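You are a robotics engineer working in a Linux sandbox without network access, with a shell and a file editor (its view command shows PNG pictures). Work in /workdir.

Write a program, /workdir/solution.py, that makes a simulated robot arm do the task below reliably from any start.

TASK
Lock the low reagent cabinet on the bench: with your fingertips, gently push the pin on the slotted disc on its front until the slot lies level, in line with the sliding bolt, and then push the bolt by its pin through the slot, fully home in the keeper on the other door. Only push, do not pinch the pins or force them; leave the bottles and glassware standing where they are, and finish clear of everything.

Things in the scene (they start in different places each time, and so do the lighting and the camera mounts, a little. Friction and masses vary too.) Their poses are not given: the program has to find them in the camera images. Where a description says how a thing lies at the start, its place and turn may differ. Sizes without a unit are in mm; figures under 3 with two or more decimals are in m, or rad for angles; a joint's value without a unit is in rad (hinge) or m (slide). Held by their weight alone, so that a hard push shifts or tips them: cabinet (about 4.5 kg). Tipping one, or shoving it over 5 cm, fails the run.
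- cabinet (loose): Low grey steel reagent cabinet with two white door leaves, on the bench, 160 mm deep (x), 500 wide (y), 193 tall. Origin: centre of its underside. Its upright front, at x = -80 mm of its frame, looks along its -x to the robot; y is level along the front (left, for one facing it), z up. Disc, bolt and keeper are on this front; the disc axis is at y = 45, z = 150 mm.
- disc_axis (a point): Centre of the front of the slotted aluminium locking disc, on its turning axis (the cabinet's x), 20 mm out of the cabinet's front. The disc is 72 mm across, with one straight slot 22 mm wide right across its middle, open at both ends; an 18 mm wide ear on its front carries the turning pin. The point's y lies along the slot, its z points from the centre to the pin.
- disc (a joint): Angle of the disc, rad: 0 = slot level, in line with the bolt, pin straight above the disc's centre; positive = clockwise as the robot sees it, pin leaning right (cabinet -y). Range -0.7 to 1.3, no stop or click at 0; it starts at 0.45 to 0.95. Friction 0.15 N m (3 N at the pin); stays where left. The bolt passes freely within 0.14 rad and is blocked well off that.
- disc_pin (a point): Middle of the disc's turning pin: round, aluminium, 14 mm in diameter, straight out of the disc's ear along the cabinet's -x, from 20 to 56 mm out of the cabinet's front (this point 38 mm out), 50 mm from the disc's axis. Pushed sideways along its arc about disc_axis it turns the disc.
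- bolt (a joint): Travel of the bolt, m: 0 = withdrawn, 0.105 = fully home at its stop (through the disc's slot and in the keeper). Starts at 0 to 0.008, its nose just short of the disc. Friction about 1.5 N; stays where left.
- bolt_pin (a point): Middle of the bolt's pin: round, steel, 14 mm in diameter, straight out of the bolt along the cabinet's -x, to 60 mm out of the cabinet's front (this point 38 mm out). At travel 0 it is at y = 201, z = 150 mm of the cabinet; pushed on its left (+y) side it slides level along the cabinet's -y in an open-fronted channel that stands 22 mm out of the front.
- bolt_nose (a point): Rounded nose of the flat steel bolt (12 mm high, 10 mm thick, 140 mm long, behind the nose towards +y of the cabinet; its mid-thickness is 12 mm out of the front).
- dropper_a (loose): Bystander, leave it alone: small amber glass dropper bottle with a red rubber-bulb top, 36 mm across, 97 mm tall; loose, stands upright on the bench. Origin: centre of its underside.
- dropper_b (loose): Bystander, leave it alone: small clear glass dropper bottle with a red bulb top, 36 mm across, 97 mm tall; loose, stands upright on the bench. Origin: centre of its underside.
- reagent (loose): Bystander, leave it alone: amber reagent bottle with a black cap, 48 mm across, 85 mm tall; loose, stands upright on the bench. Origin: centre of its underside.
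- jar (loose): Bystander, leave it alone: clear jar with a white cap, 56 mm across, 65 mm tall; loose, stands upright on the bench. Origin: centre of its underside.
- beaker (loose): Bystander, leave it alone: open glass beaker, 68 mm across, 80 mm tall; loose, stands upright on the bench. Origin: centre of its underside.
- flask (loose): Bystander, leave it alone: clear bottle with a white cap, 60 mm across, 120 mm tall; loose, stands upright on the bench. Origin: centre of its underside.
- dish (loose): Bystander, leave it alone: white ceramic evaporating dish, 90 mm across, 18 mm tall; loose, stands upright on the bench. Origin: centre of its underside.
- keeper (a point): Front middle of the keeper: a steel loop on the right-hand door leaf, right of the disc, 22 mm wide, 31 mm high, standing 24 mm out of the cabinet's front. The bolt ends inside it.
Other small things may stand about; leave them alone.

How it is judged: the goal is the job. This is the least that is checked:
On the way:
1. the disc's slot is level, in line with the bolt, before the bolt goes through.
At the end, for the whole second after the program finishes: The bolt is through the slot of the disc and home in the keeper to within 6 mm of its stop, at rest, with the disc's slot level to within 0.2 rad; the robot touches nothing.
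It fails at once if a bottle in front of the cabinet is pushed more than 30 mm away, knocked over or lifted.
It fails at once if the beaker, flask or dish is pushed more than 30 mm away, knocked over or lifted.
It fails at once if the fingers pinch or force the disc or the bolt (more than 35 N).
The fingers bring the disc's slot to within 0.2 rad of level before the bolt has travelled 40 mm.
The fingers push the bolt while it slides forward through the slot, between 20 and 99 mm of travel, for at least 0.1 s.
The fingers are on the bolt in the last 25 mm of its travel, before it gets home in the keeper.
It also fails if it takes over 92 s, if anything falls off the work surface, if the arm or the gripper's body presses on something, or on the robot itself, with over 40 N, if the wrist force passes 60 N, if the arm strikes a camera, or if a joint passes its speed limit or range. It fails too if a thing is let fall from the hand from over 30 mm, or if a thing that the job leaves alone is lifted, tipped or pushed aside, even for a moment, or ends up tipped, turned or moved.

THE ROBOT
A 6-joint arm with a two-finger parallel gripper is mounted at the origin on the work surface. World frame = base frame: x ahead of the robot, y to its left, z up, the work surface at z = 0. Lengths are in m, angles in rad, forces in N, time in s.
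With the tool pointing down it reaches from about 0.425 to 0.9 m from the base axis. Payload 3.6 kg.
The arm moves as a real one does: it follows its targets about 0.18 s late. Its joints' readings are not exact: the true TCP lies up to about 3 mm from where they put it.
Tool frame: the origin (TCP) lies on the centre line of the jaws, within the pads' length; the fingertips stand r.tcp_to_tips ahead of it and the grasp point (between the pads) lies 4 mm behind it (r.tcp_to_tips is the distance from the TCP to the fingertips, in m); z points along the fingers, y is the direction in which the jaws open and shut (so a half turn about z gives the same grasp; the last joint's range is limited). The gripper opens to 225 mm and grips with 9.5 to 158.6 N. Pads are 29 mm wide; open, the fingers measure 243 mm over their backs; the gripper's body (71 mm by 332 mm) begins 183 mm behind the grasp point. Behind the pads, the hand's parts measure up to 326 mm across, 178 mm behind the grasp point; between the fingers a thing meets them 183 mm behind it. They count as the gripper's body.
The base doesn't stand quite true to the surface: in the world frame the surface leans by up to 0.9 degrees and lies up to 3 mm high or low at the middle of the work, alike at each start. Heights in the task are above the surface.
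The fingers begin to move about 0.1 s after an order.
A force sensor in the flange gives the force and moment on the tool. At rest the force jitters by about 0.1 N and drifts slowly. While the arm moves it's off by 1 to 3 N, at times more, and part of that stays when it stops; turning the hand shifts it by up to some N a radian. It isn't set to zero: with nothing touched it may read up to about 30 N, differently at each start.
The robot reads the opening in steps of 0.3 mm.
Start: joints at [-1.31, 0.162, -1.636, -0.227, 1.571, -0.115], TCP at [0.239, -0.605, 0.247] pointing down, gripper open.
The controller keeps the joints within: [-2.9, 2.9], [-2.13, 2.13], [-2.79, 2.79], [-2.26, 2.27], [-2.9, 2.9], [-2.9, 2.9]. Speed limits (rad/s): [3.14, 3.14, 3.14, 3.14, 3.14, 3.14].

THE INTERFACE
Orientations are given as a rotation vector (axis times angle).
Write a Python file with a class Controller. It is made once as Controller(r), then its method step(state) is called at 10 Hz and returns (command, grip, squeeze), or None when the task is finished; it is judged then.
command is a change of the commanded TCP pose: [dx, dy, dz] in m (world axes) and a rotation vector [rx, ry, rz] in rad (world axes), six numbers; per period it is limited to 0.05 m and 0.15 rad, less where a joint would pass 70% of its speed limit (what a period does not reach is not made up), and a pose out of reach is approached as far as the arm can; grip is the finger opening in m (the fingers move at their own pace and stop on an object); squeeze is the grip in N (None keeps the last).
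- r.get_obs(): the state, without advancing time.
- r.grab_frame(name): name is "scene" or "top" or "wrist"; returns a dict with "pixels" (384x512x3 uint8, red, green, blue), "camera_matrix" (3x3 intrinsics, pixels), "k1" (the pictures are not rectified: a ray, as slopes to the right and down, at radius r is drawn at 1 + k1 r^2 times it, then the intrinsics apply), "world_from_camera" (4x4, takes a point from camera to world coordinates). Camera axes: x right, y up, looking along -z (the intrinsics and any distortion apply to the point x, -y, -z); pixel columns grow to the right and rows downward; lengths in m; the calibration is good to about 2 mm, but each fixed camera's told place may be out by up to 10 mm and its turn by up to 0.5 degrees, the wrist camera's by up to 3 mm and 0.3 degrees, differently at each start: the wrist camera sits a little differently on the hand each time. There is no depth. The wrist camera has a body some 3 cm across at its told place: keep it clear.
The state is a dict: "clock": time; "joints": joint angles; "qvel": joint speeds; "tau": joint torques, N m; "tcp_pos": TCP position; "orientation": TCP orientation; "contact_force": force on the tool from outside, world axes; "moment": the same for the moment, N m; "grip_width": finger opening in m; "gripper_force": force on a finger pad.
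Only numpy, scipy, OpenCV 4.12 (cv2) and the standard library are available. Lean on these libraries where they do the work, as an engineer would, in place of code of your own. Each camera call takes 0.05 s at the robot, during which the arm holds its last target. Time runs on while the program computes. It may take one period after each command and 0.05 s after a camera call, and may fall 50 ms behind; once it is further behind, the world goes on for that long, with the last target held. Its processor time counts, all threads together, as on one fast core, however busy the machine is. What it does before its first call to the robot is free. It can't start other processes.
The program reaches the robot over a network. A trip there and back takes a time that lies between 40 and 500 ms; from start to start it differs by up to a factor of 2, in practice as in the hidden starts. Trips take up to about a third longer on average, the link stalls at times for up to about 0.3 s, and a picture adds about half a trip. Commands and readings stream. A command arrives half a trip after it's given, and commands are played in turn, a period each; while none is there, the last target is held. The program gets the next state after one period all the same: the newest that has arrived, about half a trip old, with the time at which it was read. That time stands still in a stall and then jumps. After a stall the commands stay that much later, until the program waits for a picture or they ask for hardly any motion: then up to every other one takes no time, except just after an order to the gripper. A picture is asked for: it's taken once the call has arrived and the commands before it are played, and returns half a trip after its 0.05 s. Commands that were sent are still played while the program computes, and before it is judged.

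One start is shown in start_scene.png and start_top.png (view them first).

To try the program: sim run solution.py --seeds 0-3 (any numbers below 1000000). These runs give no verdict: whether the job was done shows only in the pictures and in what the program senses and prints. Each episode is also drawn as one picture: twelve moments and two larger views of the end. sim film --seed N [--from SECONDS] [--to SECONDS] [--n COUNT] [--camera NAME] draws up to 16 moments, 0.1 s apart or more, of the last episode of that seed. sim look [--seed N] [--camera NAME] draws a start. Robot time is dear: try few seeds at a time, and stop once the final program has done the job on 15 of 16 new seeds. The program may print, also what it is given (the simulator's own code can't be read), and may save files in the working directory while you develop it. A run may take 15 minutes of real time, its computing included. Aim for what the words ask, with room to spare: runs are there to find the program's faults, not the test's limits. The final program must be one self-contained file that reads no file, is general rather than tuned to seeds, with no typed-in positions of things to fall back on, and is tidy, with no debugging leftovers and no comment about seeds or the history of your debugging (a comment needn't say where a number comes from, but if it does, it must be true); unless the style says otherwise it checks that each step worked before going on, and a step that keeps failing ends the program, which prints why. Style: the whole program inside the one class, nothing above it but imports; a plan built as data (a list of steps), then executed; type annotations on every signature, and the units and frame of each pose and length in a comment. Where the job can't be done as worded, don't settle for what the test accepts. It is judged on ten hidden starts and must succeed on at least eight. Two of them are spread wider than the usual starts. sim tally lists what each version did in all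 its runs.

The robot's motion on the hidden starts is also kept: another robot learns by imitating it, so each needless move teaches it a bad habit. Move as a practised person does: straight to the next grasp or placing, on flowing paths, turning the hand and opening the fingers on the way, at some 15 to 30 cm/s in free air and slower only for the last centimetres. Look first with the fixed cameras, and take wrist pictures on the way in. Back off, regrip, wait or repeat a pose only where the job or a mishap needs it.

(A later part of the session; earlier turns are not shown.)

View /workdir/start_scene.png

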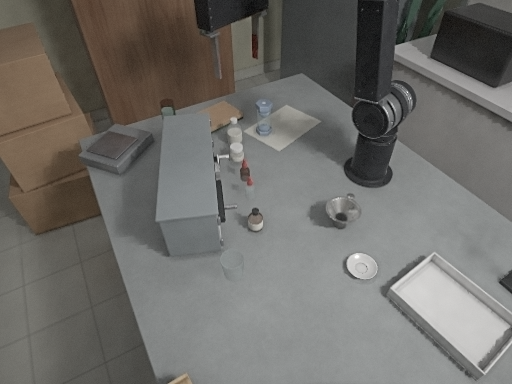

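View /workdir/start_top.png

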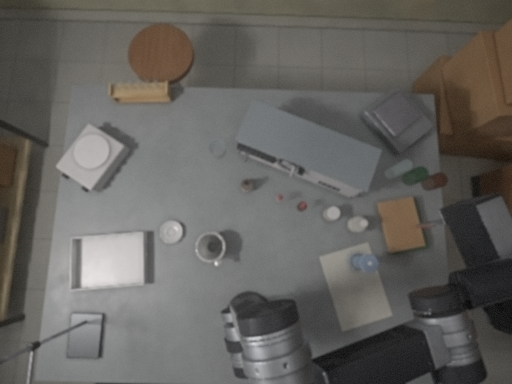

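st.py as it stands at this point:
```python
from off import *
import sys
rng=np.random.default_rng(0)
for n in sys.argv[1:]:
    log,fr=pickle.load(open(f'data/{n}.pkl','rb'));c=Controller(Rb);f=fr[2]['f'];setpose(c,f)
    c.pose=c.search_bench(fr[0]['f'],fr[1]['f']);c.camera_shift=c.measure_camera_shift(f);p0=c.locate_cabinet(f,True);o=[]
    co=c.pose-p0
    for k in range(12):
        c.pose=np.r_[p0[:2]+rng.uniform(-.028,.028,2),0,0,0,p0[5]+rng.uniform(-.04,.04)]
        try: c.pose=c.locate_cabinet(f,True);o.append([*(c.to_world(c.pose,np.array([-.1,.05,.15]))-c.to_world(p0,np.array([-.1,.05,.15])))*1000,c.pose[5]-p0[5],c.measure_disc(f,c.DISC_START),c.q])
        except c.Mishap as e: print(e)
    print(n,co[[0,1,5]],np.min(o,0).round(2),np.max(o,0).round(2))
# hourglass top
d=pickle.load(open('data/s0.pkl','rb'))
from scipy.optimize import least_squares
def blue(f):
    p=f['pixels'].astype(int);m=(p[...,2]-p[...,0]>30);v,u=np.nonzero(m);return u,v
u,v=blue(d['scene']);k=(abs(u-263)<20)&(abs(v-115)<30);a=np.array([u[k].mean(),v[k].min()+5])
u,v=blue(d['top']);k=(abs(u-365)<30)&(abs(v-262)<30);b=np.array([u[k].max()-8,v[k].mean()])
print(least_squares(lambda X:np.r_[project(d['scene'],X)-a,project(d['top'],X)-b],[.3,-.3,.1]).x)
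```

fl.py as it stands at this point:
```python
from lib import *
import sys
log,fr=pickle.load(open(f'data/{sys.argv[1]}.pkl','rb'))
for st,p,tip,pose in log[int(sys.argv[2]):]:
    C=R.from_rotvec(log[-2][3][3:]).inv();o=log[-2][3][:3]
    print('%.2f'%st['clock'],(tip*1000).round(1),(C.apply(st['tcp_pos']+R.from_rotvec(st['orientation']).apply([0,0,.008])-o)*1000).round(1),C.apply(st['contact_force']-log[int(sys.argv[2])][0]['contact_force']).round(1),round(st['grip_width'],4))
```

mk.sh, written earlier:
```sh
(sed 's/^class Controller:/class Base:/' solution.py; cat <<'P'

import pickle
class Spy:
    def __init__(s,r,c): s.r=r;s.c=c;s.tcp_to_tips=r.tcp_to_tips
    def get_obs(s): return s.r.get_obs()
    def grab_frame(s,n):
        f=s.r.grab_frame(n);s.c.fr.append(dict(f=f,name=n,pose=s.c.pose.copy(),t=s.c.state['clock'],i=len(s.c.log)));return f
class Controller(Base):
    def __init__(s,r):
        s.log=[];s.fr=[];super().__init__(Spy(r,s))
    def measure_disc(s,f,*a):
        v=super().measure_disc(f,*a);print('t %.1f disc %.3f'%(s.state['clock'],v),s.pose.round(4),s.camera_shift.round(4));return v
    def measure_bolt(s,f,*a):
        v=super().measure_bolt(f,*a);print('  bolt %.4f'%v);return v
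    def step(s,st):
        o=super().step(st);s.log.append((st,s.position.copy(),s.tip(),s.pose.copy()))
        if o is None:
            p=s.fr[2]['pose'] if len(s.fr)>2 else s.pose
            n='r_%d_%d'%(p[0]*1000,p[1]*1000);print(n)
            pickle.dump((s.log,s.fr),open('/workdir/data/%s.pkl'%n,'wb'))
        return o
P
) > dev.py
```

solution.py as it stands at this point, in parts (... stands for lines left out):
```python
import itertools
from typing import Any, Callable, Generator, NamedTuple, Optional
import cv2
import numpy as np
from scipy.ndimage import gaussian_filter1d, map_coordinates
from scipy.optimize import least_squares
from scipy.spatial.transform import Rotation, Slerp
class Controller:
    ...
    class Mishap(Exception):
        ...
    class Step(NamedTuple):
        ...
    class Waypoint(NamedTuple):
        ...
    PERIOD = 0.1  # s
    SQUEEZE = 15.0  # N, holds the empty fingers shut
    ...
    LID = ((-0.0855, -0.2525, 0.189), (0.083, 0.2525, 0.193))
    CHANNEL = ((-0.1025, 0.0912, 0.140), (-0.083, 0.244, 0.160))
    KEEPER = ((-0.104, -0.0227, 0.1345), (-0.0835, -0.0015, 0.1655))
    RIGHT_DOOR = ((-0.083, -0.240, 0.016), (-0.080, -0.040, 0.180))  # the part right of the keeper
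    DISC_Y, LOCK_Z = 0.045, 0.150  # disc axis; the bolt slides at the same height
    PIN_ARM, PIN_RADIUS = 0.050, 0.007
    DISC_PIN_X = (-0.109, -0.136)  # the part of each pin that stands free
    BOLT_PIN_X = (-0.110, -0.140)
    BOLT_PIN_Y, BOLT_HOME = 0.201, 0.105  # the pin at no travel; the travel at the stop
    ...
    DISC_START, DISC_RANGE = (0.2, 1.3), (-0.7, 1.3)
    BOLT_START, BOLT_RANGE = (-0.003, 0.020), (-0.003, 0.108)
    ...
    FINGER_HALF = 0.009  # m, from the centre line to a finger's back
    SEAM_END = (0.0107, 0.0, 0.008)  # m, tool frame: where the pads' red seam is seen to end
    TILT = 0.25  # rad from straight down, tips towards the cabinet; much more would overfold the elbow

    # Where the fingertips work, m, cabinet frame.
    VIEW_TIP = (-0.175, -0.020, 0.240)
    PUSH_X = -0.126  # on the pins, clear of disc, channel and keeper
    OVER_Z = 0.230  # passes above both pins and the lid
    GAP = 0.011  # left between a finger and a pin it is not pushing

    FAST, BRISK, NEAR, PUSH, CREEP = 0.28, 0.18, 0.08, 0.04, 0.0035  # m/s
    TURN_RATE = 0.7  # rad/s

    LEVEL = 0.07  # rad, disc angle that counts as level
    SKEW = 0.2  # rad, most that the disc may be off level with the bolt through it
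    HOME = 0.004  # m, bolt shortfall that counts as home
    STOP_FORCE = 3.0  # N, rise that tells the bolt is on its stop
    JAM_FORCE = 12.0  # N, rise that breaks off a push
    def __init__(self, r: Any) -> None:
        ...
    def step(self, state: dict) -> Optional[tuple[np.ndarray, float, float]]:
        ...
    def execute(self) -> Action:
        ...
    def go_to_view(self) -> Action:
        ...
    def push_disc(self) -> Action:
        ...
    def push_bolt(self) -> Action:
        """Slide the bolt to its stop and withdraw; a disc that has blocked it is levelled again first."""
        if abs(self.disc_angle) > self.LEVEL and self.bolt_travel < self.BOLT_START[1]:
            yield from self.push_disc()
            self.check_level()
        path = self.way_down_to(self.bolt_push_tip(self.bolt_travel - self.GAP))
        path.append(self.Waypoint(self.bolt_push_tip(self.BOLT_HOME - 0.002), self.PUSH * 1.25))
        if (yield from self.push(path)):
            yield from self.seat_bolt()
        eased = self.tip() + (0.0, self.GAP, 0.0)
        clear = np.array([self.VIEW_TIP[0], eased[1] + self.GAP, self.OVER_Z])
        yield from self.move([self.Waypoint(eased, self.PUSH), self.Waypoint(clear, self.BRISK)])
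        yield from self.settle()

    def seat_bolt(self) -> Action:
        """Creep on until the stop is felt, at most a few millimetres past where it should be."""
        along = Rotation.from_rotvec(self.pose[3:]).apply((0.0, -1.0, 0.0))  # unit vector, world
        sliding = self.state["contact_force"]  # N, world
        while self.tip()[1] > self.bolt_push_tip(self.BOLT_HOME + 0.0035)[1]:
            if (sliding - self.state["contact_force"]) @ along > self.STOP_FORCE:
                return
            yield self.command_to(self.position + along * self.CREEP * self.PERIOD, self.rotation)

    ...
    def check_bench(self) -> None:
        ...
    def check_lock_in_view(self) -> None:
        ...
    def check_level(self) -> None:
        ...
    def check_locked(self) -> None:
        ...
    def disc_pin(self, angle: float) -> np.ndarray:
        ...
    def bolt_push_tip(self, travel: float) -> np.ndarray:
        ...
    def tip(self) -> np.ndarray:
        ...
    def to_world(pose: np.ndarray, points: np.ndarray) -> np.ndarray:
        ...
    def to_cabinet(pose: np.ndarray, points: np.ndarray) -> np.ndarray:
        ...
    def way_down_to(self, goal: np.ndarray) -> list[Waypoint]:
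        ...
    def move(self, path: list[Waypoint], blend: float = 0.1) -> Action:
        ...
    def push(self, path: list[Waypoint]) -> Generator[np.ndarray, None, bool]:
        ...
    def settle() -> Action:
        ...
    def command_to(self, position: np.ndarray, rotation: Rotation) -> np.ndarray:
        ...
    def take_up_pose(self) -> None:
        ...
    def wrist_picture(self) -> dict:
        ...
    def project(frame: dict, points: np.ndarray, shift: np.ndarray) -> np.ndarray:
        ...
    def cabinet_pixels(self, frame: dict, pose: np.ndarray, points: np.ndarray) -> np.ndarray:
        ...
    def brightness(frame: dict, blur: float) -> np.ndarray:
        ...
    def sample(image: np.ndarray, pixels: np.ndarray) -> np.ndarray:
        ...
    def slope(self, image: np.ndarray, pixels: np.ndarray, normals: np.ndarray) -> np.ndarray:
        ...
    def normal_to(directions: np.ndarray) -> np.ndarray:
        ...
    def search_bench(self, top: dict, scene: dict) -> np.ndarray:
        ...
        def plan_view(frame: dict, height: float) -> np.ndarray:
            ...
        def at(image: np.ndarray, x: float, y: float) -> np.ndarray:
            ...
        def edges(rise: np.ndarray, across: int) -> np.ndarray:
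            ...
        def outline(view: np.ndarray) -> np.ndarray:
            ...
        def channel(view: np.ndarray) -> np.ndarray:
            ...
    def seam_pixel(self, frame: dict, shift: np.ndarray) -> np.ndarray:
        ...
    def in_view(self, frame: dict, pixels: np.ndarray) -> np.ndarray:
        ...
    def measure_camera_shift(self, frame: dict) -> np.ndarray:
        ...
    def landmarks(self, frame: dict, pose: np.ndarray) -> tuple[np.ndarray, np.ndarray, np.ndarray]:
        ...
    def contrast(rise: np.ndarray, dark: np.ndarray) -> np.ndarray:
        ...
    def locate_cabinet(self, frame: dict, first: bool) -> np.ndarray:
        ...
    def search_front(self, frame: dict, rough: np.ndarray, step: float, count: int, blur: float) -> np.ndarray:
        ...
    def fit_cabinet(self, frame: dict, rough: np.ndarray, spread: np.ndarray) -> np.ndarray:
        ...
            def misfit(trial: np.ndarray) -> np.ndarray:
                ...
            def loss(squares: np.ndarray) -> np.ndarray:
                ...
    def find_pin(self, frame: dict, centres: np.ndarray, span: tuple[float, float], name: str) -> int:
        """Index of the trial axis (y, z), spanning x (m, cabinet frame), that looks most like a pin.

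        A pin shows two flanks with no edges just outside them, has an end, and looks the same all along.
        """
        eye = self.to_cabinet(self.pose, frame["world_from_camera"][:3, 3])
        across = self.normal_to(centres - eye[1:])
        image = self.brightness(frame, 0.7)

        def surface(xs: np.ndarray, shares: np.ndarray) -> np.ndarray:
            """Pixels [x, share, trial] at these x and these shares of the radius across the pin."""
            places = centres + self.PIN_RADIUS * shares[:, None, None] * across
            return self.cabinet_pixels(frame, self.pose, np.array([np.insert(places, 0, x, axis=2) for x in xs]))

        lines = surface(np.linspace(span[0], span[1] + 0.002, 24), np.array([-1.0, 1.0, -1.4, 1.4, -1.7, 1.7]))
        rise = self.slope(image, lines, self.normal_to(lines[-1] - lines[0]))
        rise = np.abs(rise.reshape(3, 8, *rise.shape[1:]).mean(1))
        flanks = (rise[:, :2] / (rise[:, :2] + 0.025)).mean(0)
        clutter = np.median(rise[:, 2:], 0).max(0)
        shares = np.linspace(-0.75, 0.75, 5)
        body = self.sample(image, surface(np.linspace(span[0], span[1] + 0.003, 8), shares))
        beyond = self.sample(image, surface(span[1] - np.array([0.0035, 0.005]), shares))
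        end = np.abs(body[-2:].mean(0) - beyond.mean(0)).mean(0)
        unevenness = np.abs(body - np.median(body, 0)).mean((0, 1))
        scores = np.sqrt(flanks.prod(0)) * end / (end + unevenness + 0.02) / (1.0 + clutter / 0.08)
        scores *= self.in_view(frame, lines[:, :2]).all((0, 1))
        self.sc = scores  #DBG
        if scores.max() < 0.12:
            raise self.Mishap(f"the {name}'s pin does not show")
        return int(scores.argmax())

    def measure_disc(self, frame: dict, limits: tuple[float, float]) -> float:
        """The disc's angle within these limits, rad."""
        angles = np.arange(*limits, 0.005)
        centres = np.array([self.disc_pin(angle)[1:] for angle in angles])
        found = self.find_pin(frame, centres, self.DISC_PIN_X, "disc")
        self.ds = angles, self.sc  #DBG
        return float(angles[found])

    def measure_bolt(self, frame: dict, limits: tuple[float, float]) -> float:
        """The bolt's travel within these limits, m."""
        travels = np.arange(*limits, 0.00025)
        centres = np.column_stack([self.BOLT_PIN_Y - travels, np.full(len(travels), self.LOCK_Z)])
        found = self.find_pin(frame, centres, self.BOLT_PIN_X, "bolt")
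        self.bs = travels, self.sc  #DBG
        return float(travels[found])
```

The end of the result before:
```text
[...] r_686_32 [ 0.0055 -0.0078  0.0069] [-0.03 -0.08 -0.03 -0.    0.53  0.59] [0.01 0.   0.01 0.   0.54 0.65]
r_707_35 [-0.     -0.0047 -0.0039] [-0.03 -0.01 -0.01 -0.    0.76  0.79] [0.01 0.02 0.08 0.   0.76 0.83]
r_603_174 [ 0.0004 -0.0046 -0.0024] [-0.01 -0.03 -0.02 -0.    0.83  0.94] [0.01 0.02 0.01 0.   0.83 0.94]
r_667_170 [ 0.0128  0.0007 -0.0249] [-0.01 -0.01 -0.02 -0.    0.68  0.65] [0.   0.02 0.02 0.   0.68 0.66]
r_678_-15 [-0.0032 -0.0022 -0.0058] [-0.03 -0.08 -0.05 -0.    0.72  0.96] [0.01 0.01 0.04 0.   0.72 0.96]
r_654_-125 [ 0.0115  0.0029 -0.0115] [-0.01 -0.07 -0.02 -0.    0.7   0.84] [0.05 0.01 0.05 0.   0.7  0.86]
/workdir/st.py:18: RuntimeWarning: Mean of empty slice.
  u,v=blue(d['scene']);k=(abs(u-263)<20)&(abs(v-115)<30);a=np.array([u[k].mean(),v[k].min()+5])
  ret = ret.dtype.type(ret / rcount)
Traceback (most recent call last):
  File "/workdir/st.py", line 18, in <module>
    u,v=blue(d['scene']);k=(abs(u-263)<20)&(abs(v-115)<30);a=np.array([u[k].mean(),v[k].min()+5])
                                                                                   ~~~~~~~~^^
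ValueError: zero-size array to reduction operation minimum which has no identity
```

```bash
cd /workdir; sed -i 's/p\[...,0\]>30/p[...,0]>18/' st.py; python st.py; sed -i 's/scores.max() < 0.12/scores.max() < 0.18/' solution.py; cp solution.py dbg_solution.py
python - <<'E'
s=''.join(l for l in open('solution.py') if '#DBG' not in l)
s=s.replace('''        found = self.find_pin(frame, centres, self.DISC_PIN_X, "disc")
        return float(angles[found])''','''        return float(angles[self.find_pin(frame, centres, self.DISC_PIN_X, "disc")])''')
s=s.replace('''        found = self.find_pin(frame, centres, self.BOLT_PIN_X, "bolt")
        return float(travels[found])''','''        return float(travels[self.find_pin(frame, centres, self.BOLT_PIN_X, "bolt")])''')
open('solution.py','w').write(s)
E
grep -n "DBG\|self.q\b\|self.ids\|self.sc\b" solution.py; sim run solution.py --seeds 100-107
```

```text
[ 0.2183 -0.4217  0.1284]
seed 100: ran (18.34 s, 0.38 s of it while the program computed)
  peaks (forces smoothed over 0.04 s; joint_speed as a share of its limit): {'wrist_N': 7.92, 'joint_speed': 0.21}
  printed:
    Locked: disc at -0.010 rad, bolt at 105.3 mm.
seed 101: ran (18.77 s, 0.4 s of it while the program computed)
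  peaks (forces smoothed over 0.04 s; joint_speed as a share of its limit): {'wrist_N': 15.72, 'joint_speed': 0.28}
  printed:
    Locked: disc at -0.005 rad, bolt at 105.3 mm.
seed 102: ran (18.26 s, 0.42 s of it while the program computed)
  peaks (forces smoothed over 0.04 s; joint_speed as a share of its limit): {'wrist_N': 7.28, 'joint_speed': 0.21}
  printed:
    Locked: disc at 0.000 rad, bolt at 105.5 mm.
seed 103: ran (18.4 s, 0.44 s of it while the program computed)
  peaks (forces smoothed over 0.04 s; joint_speed as a share of its limit): {'wrist_N': 7.27, 'joint_speed': 0.2}
  printed:
    Locked: disc at -0.010 rad, bolt at 105.3 mm.
seed 104: ran (19.07 s, 0.45 s of it while the program computed)
  peaks (forces smoothed over 0.04 s; joint_speed as a share of its limit): {'wrist_N': 14.57, 'joint_speed': 0.21}
  printed:
    Locked: disc at -0.020 rad, bolt at 105.5 mm.
seed 105: ran (18.55 s, 0.39 s of it while the program computed)
  peaks (forces smoothed over 0.04 s; joint_speed as a share of its limit): {'wrist_N': 8.26, 'joint_speed': 0.19}
  printed:
    Locked: disc at -0.005 rad, bolt at 105.5 mm.
seed 106: ran (18.73 s, 0.4 s of it while the program computed)
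  peaks (forces smoothed over 0.04 s; joint_speed as a share of its limit): {'wrist_N': 10.11, 'joint_speed': 0.24}
  printed:
    Locked: disc at -0.020 rad, bolt at 105.0 mm.
seed 107: ran (18.65 s, 0.43 s of it while the program computed)
  peaks (forces smoothed over 0.04 s; joint_speed as a share of its limit): {'wrist_N': 12.41, 'joint_speed': 0.23}
  printed:
    Locked: disc at -0.030 rad, bolt at 106.3 mm.
seed 100 drawn, picture: /workdir/pics/film_30_100.png
seed 101 drawn, picture: /workdir/pics/film_30_101.png
seed 102 drawn, picture: /workdir/pics/film_30_102.png
seed 103 drawn, picture: /workdir/pics/film_30_103.png
seed 104 drawn, picture: /workdir/pics/film_30_104.png
seed 105 drawn, picture: /workdir/pics/film_30_105.png
seed 106 drawn, picture: /workdir/pics/film_30_106.png
seed 107 drawn, picture: /workdir/pics/film_30_107.png
8 run
```

```bash
cd /workdir; sed -i 's/ solution.py;/ dbg_solution.py;/' mk.sh; sh mk.sh; sim run dev.py --seeds 101,104 | tee out.txt; for n in $(grep -o 'r_[0-9]*_[-0-9]*' out.txt); do python fl.py $n 45 | awk '{print}' | sed -n '14,40p;72,200p'; echo; done
```

View /workdir/pics/film_30_101.png

```text
seed 101: ran (18.77 s, 0.4 s of it while the program computed)
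  peaks (forces smoothed over 0.04 s; joint_speed as a share of its limit): {'wrist_N': 15.72, 'joint_speed': 0.28}
  printed:
    miss 0.0009
    t 5.0 disc 0.515 [ 0.5908 -0.0369 -0.0008  0.0007  0.0011  0.14  ] [-0.0003  0.0009  0.    ]
      bolt 0.0040
    miss 0.0005
    t 8.8 disc -0.005 [ 0.5913 -0.0371 -0.0007  0.0005  0.0011  0.1422] [-0.0003  0.0009  0.    ]
    miss 0.0003
      bolt 0.1053
    t 17.2 disc -0.005 [ 0.5934 -0.0362 -0.0009  0.0003  0.0012  0.1457] [-0.0003  0.0009  0.    ]
    Locked: disc at -0.005 rad, bolt at 105.3 mm.
    r_594_-38
seed 104: ran (19.07 s, 0.45 s of it while the program computed)
  peaks (forces smoothed over 0.04 s; joint_speed as a share of its limit): {'wrist_N': 14.57, 'joint_speed': 0.21}
  printed:
    miss 0.0005
    t 5.3 disc 0.655 [ 0.7024  0.0853 -0.0004 -0.0011 -0.0012  0.257 ] [0.0006 0.0029 0.    ]
      bolt 0.0068
    miss 0.0006
    t 9.5 disc 0.005 [ 0.7026  0.0856 -0.0003 -0.0011 -0.0014  0.2616] [0.0006 0.0029 0.    ]
    miss 0.0007
      bolt 0.1055
    t 17.5 disc -0.020 [ 0.7038  0.0857 -0.0001 -0.001  -0.0013  0.2588] [0.0006 0.0029 0.    ]
    Locked: disc at -0.020 rad, bolt at 105.5 mm.
    r_687_89
seed 101 drawn, picture: /workdir/pics/film_32_101.png
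seed 104 drawn, picture: /workdir/pics/film_32_104.png
2 run
7.85 [-126.    18.1  201.9] [-126.3   26.1  190. ] [ 0.  -2.4 -2.2] 0.0006
7.92 [-126.   18.  202.] [-126.3   27.5  190.7] [-0.2 -2.5 -1.9] 0.0006
8.00 [-126.   18.  202.] [-126.3   28.4  191.1] [ 0.2 -2.3 -2.1] 0.0006
8.16 [-126.   18.  202.] [-126.3   28.8  191.9] [-0.1 -2.7 -2.3] 0.0006
8.25 [-126.6   18.5  202.6] [-126.2   27.8  194. ] [ 0.5  1.1 -0.6] 0.0006
8.84 [-127.5   18.5  206.2] [-126.4   18.2  202.4] [-0.3  0.5  0.1] 0.0006
9.15 [-129.7   18.8  214. ] [-126.4   18.2  202.4] [-0.1  0.5  0.2] 0.0006
9.25 [-132.1   21.9  222.9] [-126.4   18.2  202.4] [-0.4  0.4  0.2] 0.0006
9.32 [-133.5   31.5  228.3] [-126.4   18.2  202.4] [-0.3  0.6 -0.1] 0.0006
9.41 [-134.    47.   229.9] [-126.3   18.2  202.5] [-0.4  0.2 -0.2] 0.0006
9.56 [-134.    64.9  230. ] [-126.8   18.2  203.4] [-0.3  0.5 -0.6] 0.0006
9.65 [-134.    82.9  230. ] [-127.6   18.3  206.2] [-0.5 -0.1 -1.1] 0.0006
9.72 [-134.   100.9  230. ] [-128.5   18.5  209.9] [ 0.3  0.3 -0.5] 0.0006
9.82 [-134.   118.8  229.7] [-130.4   19.6  217.3] [-1.2 -3.1  2.1] 0.0006
9.92 [-134.   136.1  227.4] [-131.7   25.4  224.3] [-0.1 -2.7  2.9] 0.0006
10.03 [-134.   152.1  221.2] [-132.6   39.5  228.8] [-0.5 -1.1  0.1] 0.0006
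10.14 [-134.   167.1  211.8] [-132.1   56.3  231.8] [ 0.1 -0.7 -0. ] 0.0006
10.24 [-134.   181.7  201.4] [-130.7   73.1  234.8] [ 0.5 -0.4 -0.9] 0.0006
10.34 [-134.   196.3  190.9] [-130.2   90.8  236.2] [-0.1 -0.3  0.6] 0.0006
10.43 [-133.9  209.9  180.6] [-131.3  106.1  234.8] [ 0.4 -1.2  0.6] 0.0006
10.50 [-133.2  219.4  171. ] [-131.9  119.2  233.6] [-0.1  0.7  0. ] 0.0006
10.62 [-131.8  223.4  162.5] [-131.4  138.6  232.2] [-0.9  0.   0.8] 0.0006
10.74 [-129.9  224.   154.7] [-131.   156.5  224.9] [-0.  -1.7  0.5] 0.0006
10.82 [-128.1  223.7  147.3] [-131.   168.5  217.7] [ 0.3  0.1 -0.9] 0.0006
10.93 [-126.7  222.2  141.9] [-130.8  181.5  209. ] [-0.2 -0.6  0.5] 0.0006
11.03 [-126.1  218.8  139.5] [-130.5  195.   199.4] [ 0.5 -0.3 -0.3] 0.0006
11.13 [-126.   214.1  139. ] [-130.   208.3  188.6] [-0.1  0.1  0.7] 0.0006
14.35 [-126.   110.8  139. ] [-126.5  113.2  138.9] [0.8 2.  1.5] 0.0006
14.43 [-126.   110.5  139. ] [-126.6  112.9  138.8] [0.7 1.8 1.6] 0.0006
14.55 [-126.   110.2  139. ] [-126.6  112.5  138.8] [0.5 2.  1.7] 0.0006
14.65 [-126.   109.8  139. ] [-126.6  112.1  138.8] [0.5 2.1 1.8] 0.0006
14.76 [-126.   109.4  139. ] [-126.6  111.8  138.8] [0.2 1.8 1.7] 0.0006
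14.84 [-126.   109.1  139. ] [-126.6  111.5  138.7] [0.3 2.1 1.6] 0.0006
14.94 [-126.   108.7  139. ] [-126.6  111.4  138.7] [0.1 3.5 2.4] 0.0006
15.02 [-126.  109.  139.] [-126.6  111.3  138.7] [-0.5  4.7  3.1] 0.0006
15.14 [-126.   110.2  139. ] [-126.6  111.3  138.7] [-1.8  6.6  4.5] 0.0006
15.22 [-126.  113.  139.] [-126.5  111.3  138.7] [-2.7  7.6  5. ] 0.0006
15.32 [-126.9  116.5  140.6] [-126.5  111.2  138.7] [-4.1  9.1  6.2] 0.0006
15.46 [-130.3  119.7  146.9] [-126.5  111.2  138.7] [-5.4 10.8  7.6] 0.0006
15.52 [-136.8  122.1  159.1] [-126.5  111.2  138.7] [-5.8 11.6  8. ] 0.0006
15.58 [-145.1  124.   174.5] [-126.5  111.2  138.7] [-6.7 12.2  8.7] 0.0006
15.68 [-153.6  125.9  190.2] [-126.5  111.2  138.7] [-6.9 12.2  8.8] 0.0006
15.83 [-162.   127.8  205.8] [-126.5  111.3  138.6] [-5.4  7.3  7.6] 0.0006
15.93 [-169.2  129.4  219.2] [-127.   111.9  138.8] [ 0.1 -1.1  0.6] 0.0006
16.05 [-173.5  130.4  227.3] [-129.3  115.3  140.8] [ 0.1 -0.  -2.1] 0.0006
16.14 [-174.9  130.7  229.8] [-132.1  118.2  147. ] [ 0.2  0.5 -1.1] 0.0006
16.24 [-175.   130.7  230. ] [-137.5  120.7  157.8] [-0.1  0.  -1.4] 0.0006
16.35 [-175.   130.7  230. ] [-145.   123.   172.8] [-0.1  1.5  0.3] 0.0006
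16.44 [-175.   130.7  230. ] [-152.1  124.8  186.7] [-1.2 -0.   0.5] 0.0006
16.54 [-176.8  130.7  230.2] [-160.   126.7  201.6] [-0.1  1.3  1.1] 0.0006

7.62 [-126.    22.4  187.9] [-128.     2.2  169.9] [-0.2 -1.7 -2.5] 0.0006
7.73 [-126.    25.7  189.5] [-127.1    5.4  174.6] [-0.2 -2.2 -2.3] 0.0006
7.82 [-126.    28.   190.5] [-126.7    7.8  177.4] [ 0.3 -0.9 -3. ] 0.0006
7.92 [-126.    28.9  190.9] [-126.5   10.9  180.3] [ 0.9 -1.9 -2.3] 0.0006
8.03 [-126.   29.  191.] [-126.4   14.4  183. ] [-0.  -1.8 -2.4] 0.0006
8.12 [-126.    28.2  191.8] [-126.3   17.4  185.2] [-0.2 -1.5 -2.4] 0.0006
8.22 [-126.    24.4  195.6] [-126.2   20.7  187.3] [ 0.3 -2.1 -1.7] 0.0006
8.33 [-126.    19.7  200.3] [-126.2   24.4  189.3] [-0.6 -1.7 -2.5] 0.0006
8.42 [-126.    18.1  201.9] [-126.1   26.6  190.3] [ 0.  -1.7 -2.9] 0.0006
8.49 [-126.   18.  202.] [-126.2   27.8  190.9] [ 0.1 -1.9 -2.1] 0.0006
8.62 [-126.   18.  202.] [-126.2   28.7  191.4] [ 0.3 -1.6 -2.7] 0.0006
8.72 [-126.   18.  202.] [-126.2   28.7  192.1] [-0.2 -1.2 -2.8] 0.0006
8.82 [-126.4   18.4  202.6] [-126.    27.7  194.6] [ 0.2  2.9 -0.8] 0.0006
9.62 [-127.3   18.4  206.1] [-126.2   18.   202.4] [-0.3  1.4 -0.2] 0.0006
9.73 [-129.5   18.7  214. ] [-126.2   18.1  202.4] [-0.1  1.2 -0.1] 0.0006
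9.82 [-132.    21.8  222.9] [-126.2   18.   202.4] [-0.3  1.3 -0.3] 0.0006
9.93 [-133.5   31.3  228.3] [-126.2   18.1  202.5] [-0.3  1.1 -0.4] 0.0006
9.97 [-134.    46.8  229.9] [-126.1   18.   202.7] [-0.1  1.1  0.3] 0.0006
10.12 [-134.    64.7  230. ] [-126.9   18.1  204.2] [-0.4  1.  -0.3] 0.0006
10.23 [-134.    82.7  230. ] [-128.3   18.2  209.1] [ 0.2  1.  -1.2] 0.0006
10.32 [-134.   100.7  230. ] [-129.9   18.9  215.5] [-0.1  1.2  0.2] 0.0006
10.43 [-134.   118.6  229.6] [-131.6   22.6  222.8] [ 0.2 -1.8 -0. ] 0.0006
10.53 [-134.   135.7  227.1] [-132.4   33.7  227.8] [ 0.7 -0.1  1.2] 0.0006
10.63 [-134.   151.6  220.5] [-132.9   49.4  230.3] [0.9 0.8 0.4] 0.0006
10.72 [-134.   166.4  210.8] [-132.1   64.8  232.3] [-0.2 -0.1  0.6] 0.0006
10.82 [-134.   181.   200.3] [-131.8   80.9  233.2] [0.2 1.3 0.1] 0.0006
10.91 [-134.   195.5  189.7] [-132.    96.7  233.2] [ 0.3  1.1 -0.6] 0.0006
14.11 [-126.   113.3  139. ] [-125.3  122.9  140.2] [-1.   3.3 -0.9] 0.0006
14.22 [-126.  113.  139.] [-125.2  118.4  140.4] [-1.2  3.3 -1. ] 0.0006
14.32 [-126.   112.6  139. ] [-125.1  115.6  140.5] [-1.6  3.1 -0.7] 0.0006
14.43 [-126.   112.3  139. ] [-125.1  114.2  140.6] [-0.3  2.6 -1.3] 0.0006
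14.49 [-126.   111.9  139. ] [-125.2  113.9  140.5] [1.2 2.8 0.5] 0.0006
14.57 [-126.   111.6  139. ] [-125.3  113.6  140.4] [0.9 3.1 1.3] 0.0006
14.70 [-126.   111.2  139. ] [-125.6  113.2  140. ] [0.4 3.3 1. ] 0.0006
14.81 [-126.   110.8  139. ] [-125.7  112.9  139.9] [0.6 3.  1.2] 0.0006
14.90 [-126.   110.5  139. ] [-125.8  112.5  139.8] [0.5 3.2 1.3] 0.0006
15.03 [-126.   110.1  139. ] [-125.8  112.1  139.7] [0.4 3.  1.2] 0.0006
15.12 [-126.   109.8  139. ] [-125.9  111.8  139.7] [0.6 2.8 1.5] 0.0006
15.23 [-126.   109.4  139. ] [-125.9  111.5  139.7] [0.1 4.1 1.7] 0.0006
15.33 [-126.   109.1  139. ] [-125.9  111.5  139.6] [-0.8  5.5  2.8] 0.0006
15.43 [-126.   109.3  139. ] [-125.8  111.5  139.6] [-1.6  7.2  3.6] 0.0006
15.53 [-126.   110.6  139. ] [-125.8  111.5  139.6] [-2.4  8.   4.6] 0.0006
15.63 [-126.   113.3  139. ] [-125.8  111.4  139.6] [-3.6  9.5  5.7] 0.0006
15.72 [-126.9  116.9  140.6] [-125.8  111.4  139.6] [-4.6 10.5  6.4] 0.0006
15.83 [-130.3  120.   146.9] [-125.7  111.4  139.6] [-5.6 11.4  7.6] 0.0006
15.88 [-136.8  122.4  159.1] [-125.7  111.4  139.6] [-6.2 11.8  8.2] 0.0006
15.97 [-145.1  124.4  174.5] [-125.7  111.4  139.6] [-6.3 12.1  8.1] 0.0006
16.10 [-153.6  126.3  190.2] [-125.8  111.4  139.5] [-6.4 12.2  8.1] 0.0006
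16.22 [-162.   128.2  205.8] [-125.9  111.7  139.7] [ 0.3  0.9 -0.2] 0.0006
16.33 [-169.2  129.8  219.2] [-127.8  113.9  141. ] [-0.5  0.1 -0.4] 0.0006
16.38 [-173.5  130.8  227.3] [-129.8  115.7  142.5] [ 0.8  1.4 -1. ] 0.0006
16.48 [-174.9  131.1  229.8] [-136.6  119.3  147.7] [-1.7  1.6 -3.6] 0.0006
16.60 [-175.   131.1  230. ] [-145.   122.4  160.7] [ 0.7  1.1 -0.3] 0.0006
16.68 [-175.   131.1  230. ] [-150.5  123.9  171.6] [ 0.6  0.7 -2.4] 0.0006
16.82 [-175.   131.1  230. ] [-161.4  126.7  193. ] [ 0.9  3.  -0.5] 0.0006
16.92 [-176.6  130.9  229.8] [-168.6  128.3  206.6] [0.4 0.9 1.6] 0.0006
```

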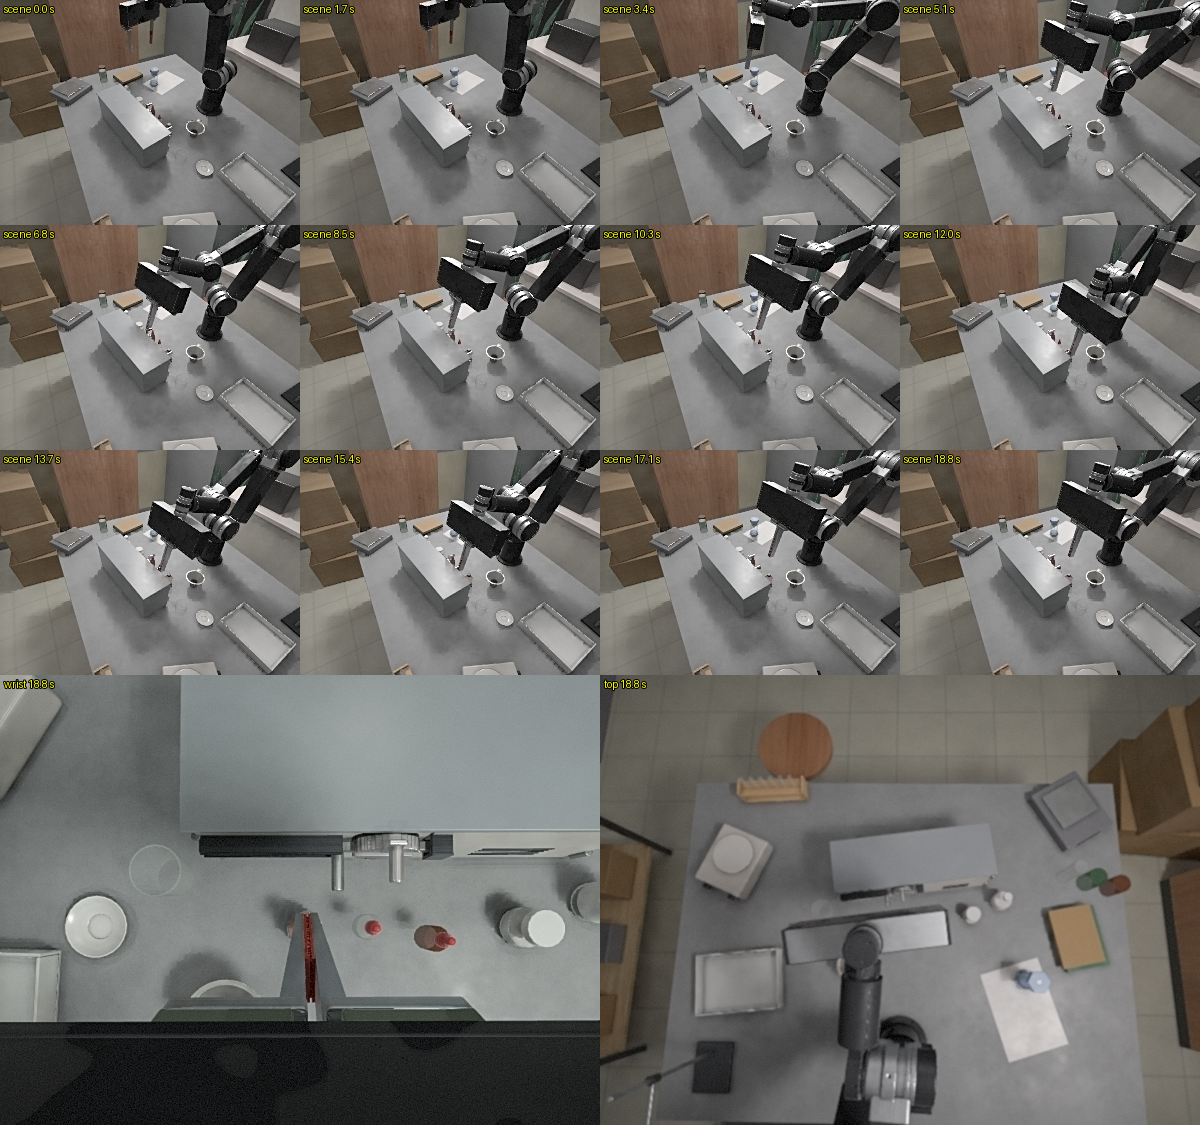

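```bash
cd /workdir; for f in solution.py dbg_solution.py; do sed -i 's/self.BOLT_HOME + 0.0035/self.BOLT_HOME + 0.0018/; s/self.BOLT_HOME - 0.002)/self.BOLT_HOME - 0.0015)/; s/0.04, 0.0035  # m\/s/0.04, 0.003  # m\/s/; s/at most a few millimetres past where it should be/at most 2 mm past where it should be/' $f; done; sh mk.sh; cat >> dev.py <<'E'
Dev=Controller
class Controller(Dev):
    nd=0;nb=0
    def push_disc(s):
        s.nd+=1
        if s.nd==1: s.DISC_Y=0.055
        yield from super().push_disc()
        s.DISC_Y=0.045
    def push_bolt(s):
        s.nb+=1
        if s.nb==1: s.BOLT_HOME=0.07
        yield from super().push_bolt()
        s.BOLT_HOME=0.105
E
sed -i 's/if s.nd==1: s.DISC_Y=0.055/if s.nd==1: s.DISC_Y=0.054; s.disc_angle+=0.25/' dev.py; sim run dev.py --seeds 102
```

```text
seed 102: ran (26.48 s, 0.49 s of it while the program computed)
  peaks (forces smoothed over 0.04 s; joint_speed as a share of its limit): {'wrist_N': 7.11, 'joint_speed': 0.21}
  printed:
    miss 0.0005
    t 4.8 disc 0.820 [ 0.7153  0.0191 -0.0041 -0.0025  0.0049 -0.2035] [ 0.     -0.0016  0.    ]
      bolt 0.0025
    miss 0.0005
    t 9.4 disc -0.200 [ 0.7155  0.0187 -0.004  -0.0024  0.0055 -0.2029] [ 0.     -0.0016  0.    ]
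    level the slot, try 1 of 4: the disc stands at -0.20 rad
    miss 0.0005
    t 12.9 disc 0.010 [ 0.7156  0.0187 -0.004  -0.0024  0.0062 -0.202 ] [ 0.     -0.0016  0.    ]
    miss 0.0004
      bolt 0.0725
    t 19.7 disc 0.020 [ 0.7171  0.0186 -0.0041 -0.0023  0.0071 -0.205 ] [ 0.     -0.0016  0.    ]
    push the bolt home, try 1 of 3: the bolt stands at 73 mm, the disc at 0.02 rad
    miss 0.0004
      bolt 0.1050
    t 25.0 disc 0.000 [ 0.7165  0.0184 -0.004  -0.0022  0.0084 -0.2021] [ 0.     -0.0016  0.    ]
    Locked: disc at 0.000 rad, bolt at 105.0 mm.
    r_724_24
seed 102 drawn, picture: /workdir/pics/film_33_102.png
1 run
```

```bash
cd /workdir; sim run solution.py --seeds 2000-2015 | tee out.txt | grep -v "printed\|drawn" | sed 's/(forces.*limit)//'; python - <<'E'
import re,cv2,numpy as np
P=re.findall(r'picture: (\S+)',open('out.txt').read())
ims=[cv2.imread(p)[675+90:675+330,100:600] for p in P]
cv2.imwrite('pics/end.png',np.vstack([np.hstack(ims[i:i+4]) for i in range(0,16,4)]))
E
sim tally | tail -4
```

View /workdir/pics/end.png

```text
seed 2000: ran (19.5 s, 0.42 s of it while the program computed)
  peaks : {'wrist_N': 7.19, 'joint_speed': 0.24}
    Locked: disc at -0.010 rad, bolt at 105.5 mm.
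seed 2001: ran (18.54 s, 0.45 s of it while the program computed)
  peaks : {'wrist_N': 6.35, 'joint_speed': 0.19}
    Locked: disc at -0.005 rad, bolt at 104.0 mm.
seed 2002: ran (18.1 s, 0.51 s of it while the program computed)
  peaks : {'wrist_N': 11.08, 'joint_speed': 0.24}
    Locked: disc at -0.005 rad, bolt at 105.5 mm.
seed 2003: ran (18.73 s, 0.44 s of it while the program computed)
  peaks : {'wrist_N': 14.66, 'joint_speed': 0.26}
    Locked: disc at -0.025 rad, bolt at 104.8 mm.
seed 2004: ran (19.06 s, 0.41 s of it while the program computed)
  peaks : {'wrist_N': 7.48, 'joint_speed': 0.24}
    Locked: disc at -0.015 rad, bolt at 105.5 mm.
seed 2005: ran (18.03 s, 0.39 s of it while the program computed)
  peaks : {'wrist_N': 13.77, 'joint_speed': 0.27}
    Locked: disc at -0.015 rad, bolt at 104.3 mm.
seed 2006: ran (18.19 s, 0.44 s of it while the program computed)
  peaks : {'wrist_N': 8.48, 'joint_speed': 0.25}
    Locked: disc at -0.025 rad, bolt at 105.0 mm.
seed 2007: ran (18.27 s, 0.42 s of it while the program computed)
  peaks : {'wrist_N': 6.34, 'joint_speed': 0.2}
    Locked: disc at -0.005 rad, bolt at 105.8 mm.
seed 2008: ran (18.17 s, 0.4 s of it while the program computed)
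  peaks : {'wrist_N': 5.89, 'joint_speed': 0.26}
    Locked: disc at -0.080 rad, bolt at 105.0 mm.
seed 2009: ran (18.27 s, 0.51 s of it while the program computed)
  peaks : {'wrist_N': 8.81, 'joint_speed': 0.22}
    Locked: disc at 0.010 rad, bolt at 106.0 mm.
seed 2010: ran (19.0 s, 0.42 s of it while the program computed)
  peaks : {'wrist_N': 6.9, 'joint_speed': 0.26}
    Locked: disc at -0.025 rad, bolt at 105.0 mm.
seed 2011: ran (18.28 s, 0.42 s of it while the program computed)
  peaks : {'wrist_N': 7.64, 'joint_speed': 0.2}
    Locked: disc at 0.000 rad, bolt at 105.8 mm.
seed 2012: ran (18.17 s, 0.42 s of it while the program computed)
  peaks : {'wrist_N': 7.97, 'joint_speed': 0.2}
    Locked: disc at -0.010 rad, bolt at 104.8 mm.
seed 2013: ran (18.02 s, 0.44 s of it while the program computed)
  peaks : {'wrist_N': 7.42, 'joint_speed': 0.19}
    Locked: disc at -0.005 rad, bolt at 105.3 mm.
seed 2014: ran (19.63 s, 0.38 s of it while the program computed)
  peaks : {'wrist_N': 11.59, 'joint_speed': 0.25}
    Locked: disc at 0.005 rad, bolt at 105.0 mm.
seed 2015: ran (19.37 s, 0.41 s of it while the program computed)
  peaks : {'wrist_N': 7.89, 'joint_speed': 0.22}
    Locked: disc at -0.015 rad, bolt at 105.5 mm.
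16 run
version 5, solution.py: 8 runs, on seeds 100-107; peak wrist force 16 N, highest fall 0 mm, largest shift of a thing to be left alone 0 mm
version 6, dev.py: 2 runs, on seeds 101,104; peak wrist force 16 N, highest fall 0 mm, largest shift of a thing to be left alone 0 mm
version 7, dev.py: 1 runs, on seeds 102; peak wrist force 7 N, highest fall 0 mm, largest shift of a thing to be left alone 0 mm
version 8, solution.py as it stands: 16 runs, on seeds 2000-2015; peak wrist force 15 N, highest fall 0 mm, largest shift of a thing to be left alone 0 mm
```

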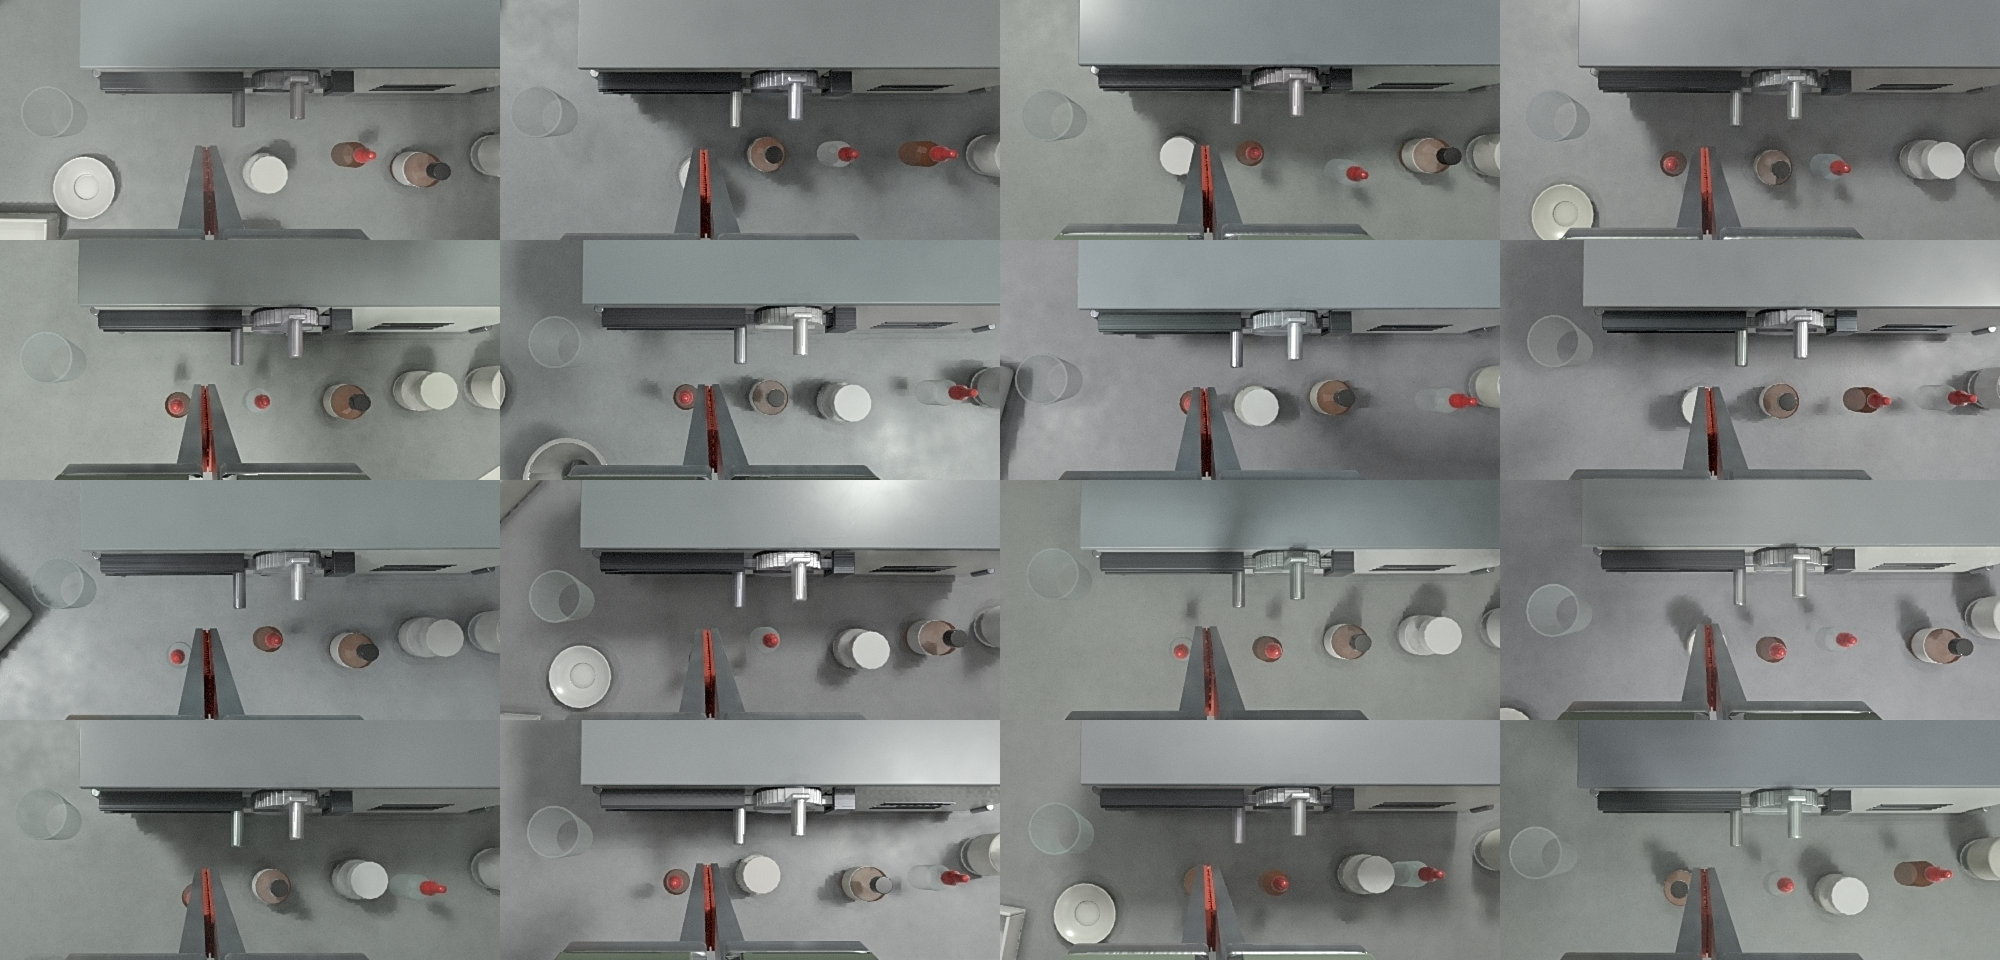

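```bash
cd /workdir; python - <<'E'
import ast
s=open('solution.py').read();t=ast.parse(s)
print([type(n).__name__ for n in t.body],len(s.splitlines()))
for n in ast.walk(t):
    if isinstance(n,ast.Lambda):print('lambda',n.lineno)
    if isinstance(n,ast.FunctionDef) and (n.returns is None or any(a.annotation is None for a in n.args.args if a.arg!='self')):print('unannotated',n.name)
E
grep -n -i "seed\|dbg\|open(\|print(" solution.py
```

```text
['Import', 'ImportFrom', 'Import', 'Import', 'ImportFrom', 'ImportFrom', 'ImportFrom', 'ClassDef'] 532
107:                    print(f"{step.name}, try {attempt} of {step.tries}: {mishap}")
109:                print(f"Giving up: could not {step.name}.")
111:        print(f"Locked: disc at {self.disc_angle:.3f} rad, bolt at {self.bolt_travel * 1000:.1f} mm.")
256:                print(f"Push broken off: the fingers met {force:.0f} N.")
```

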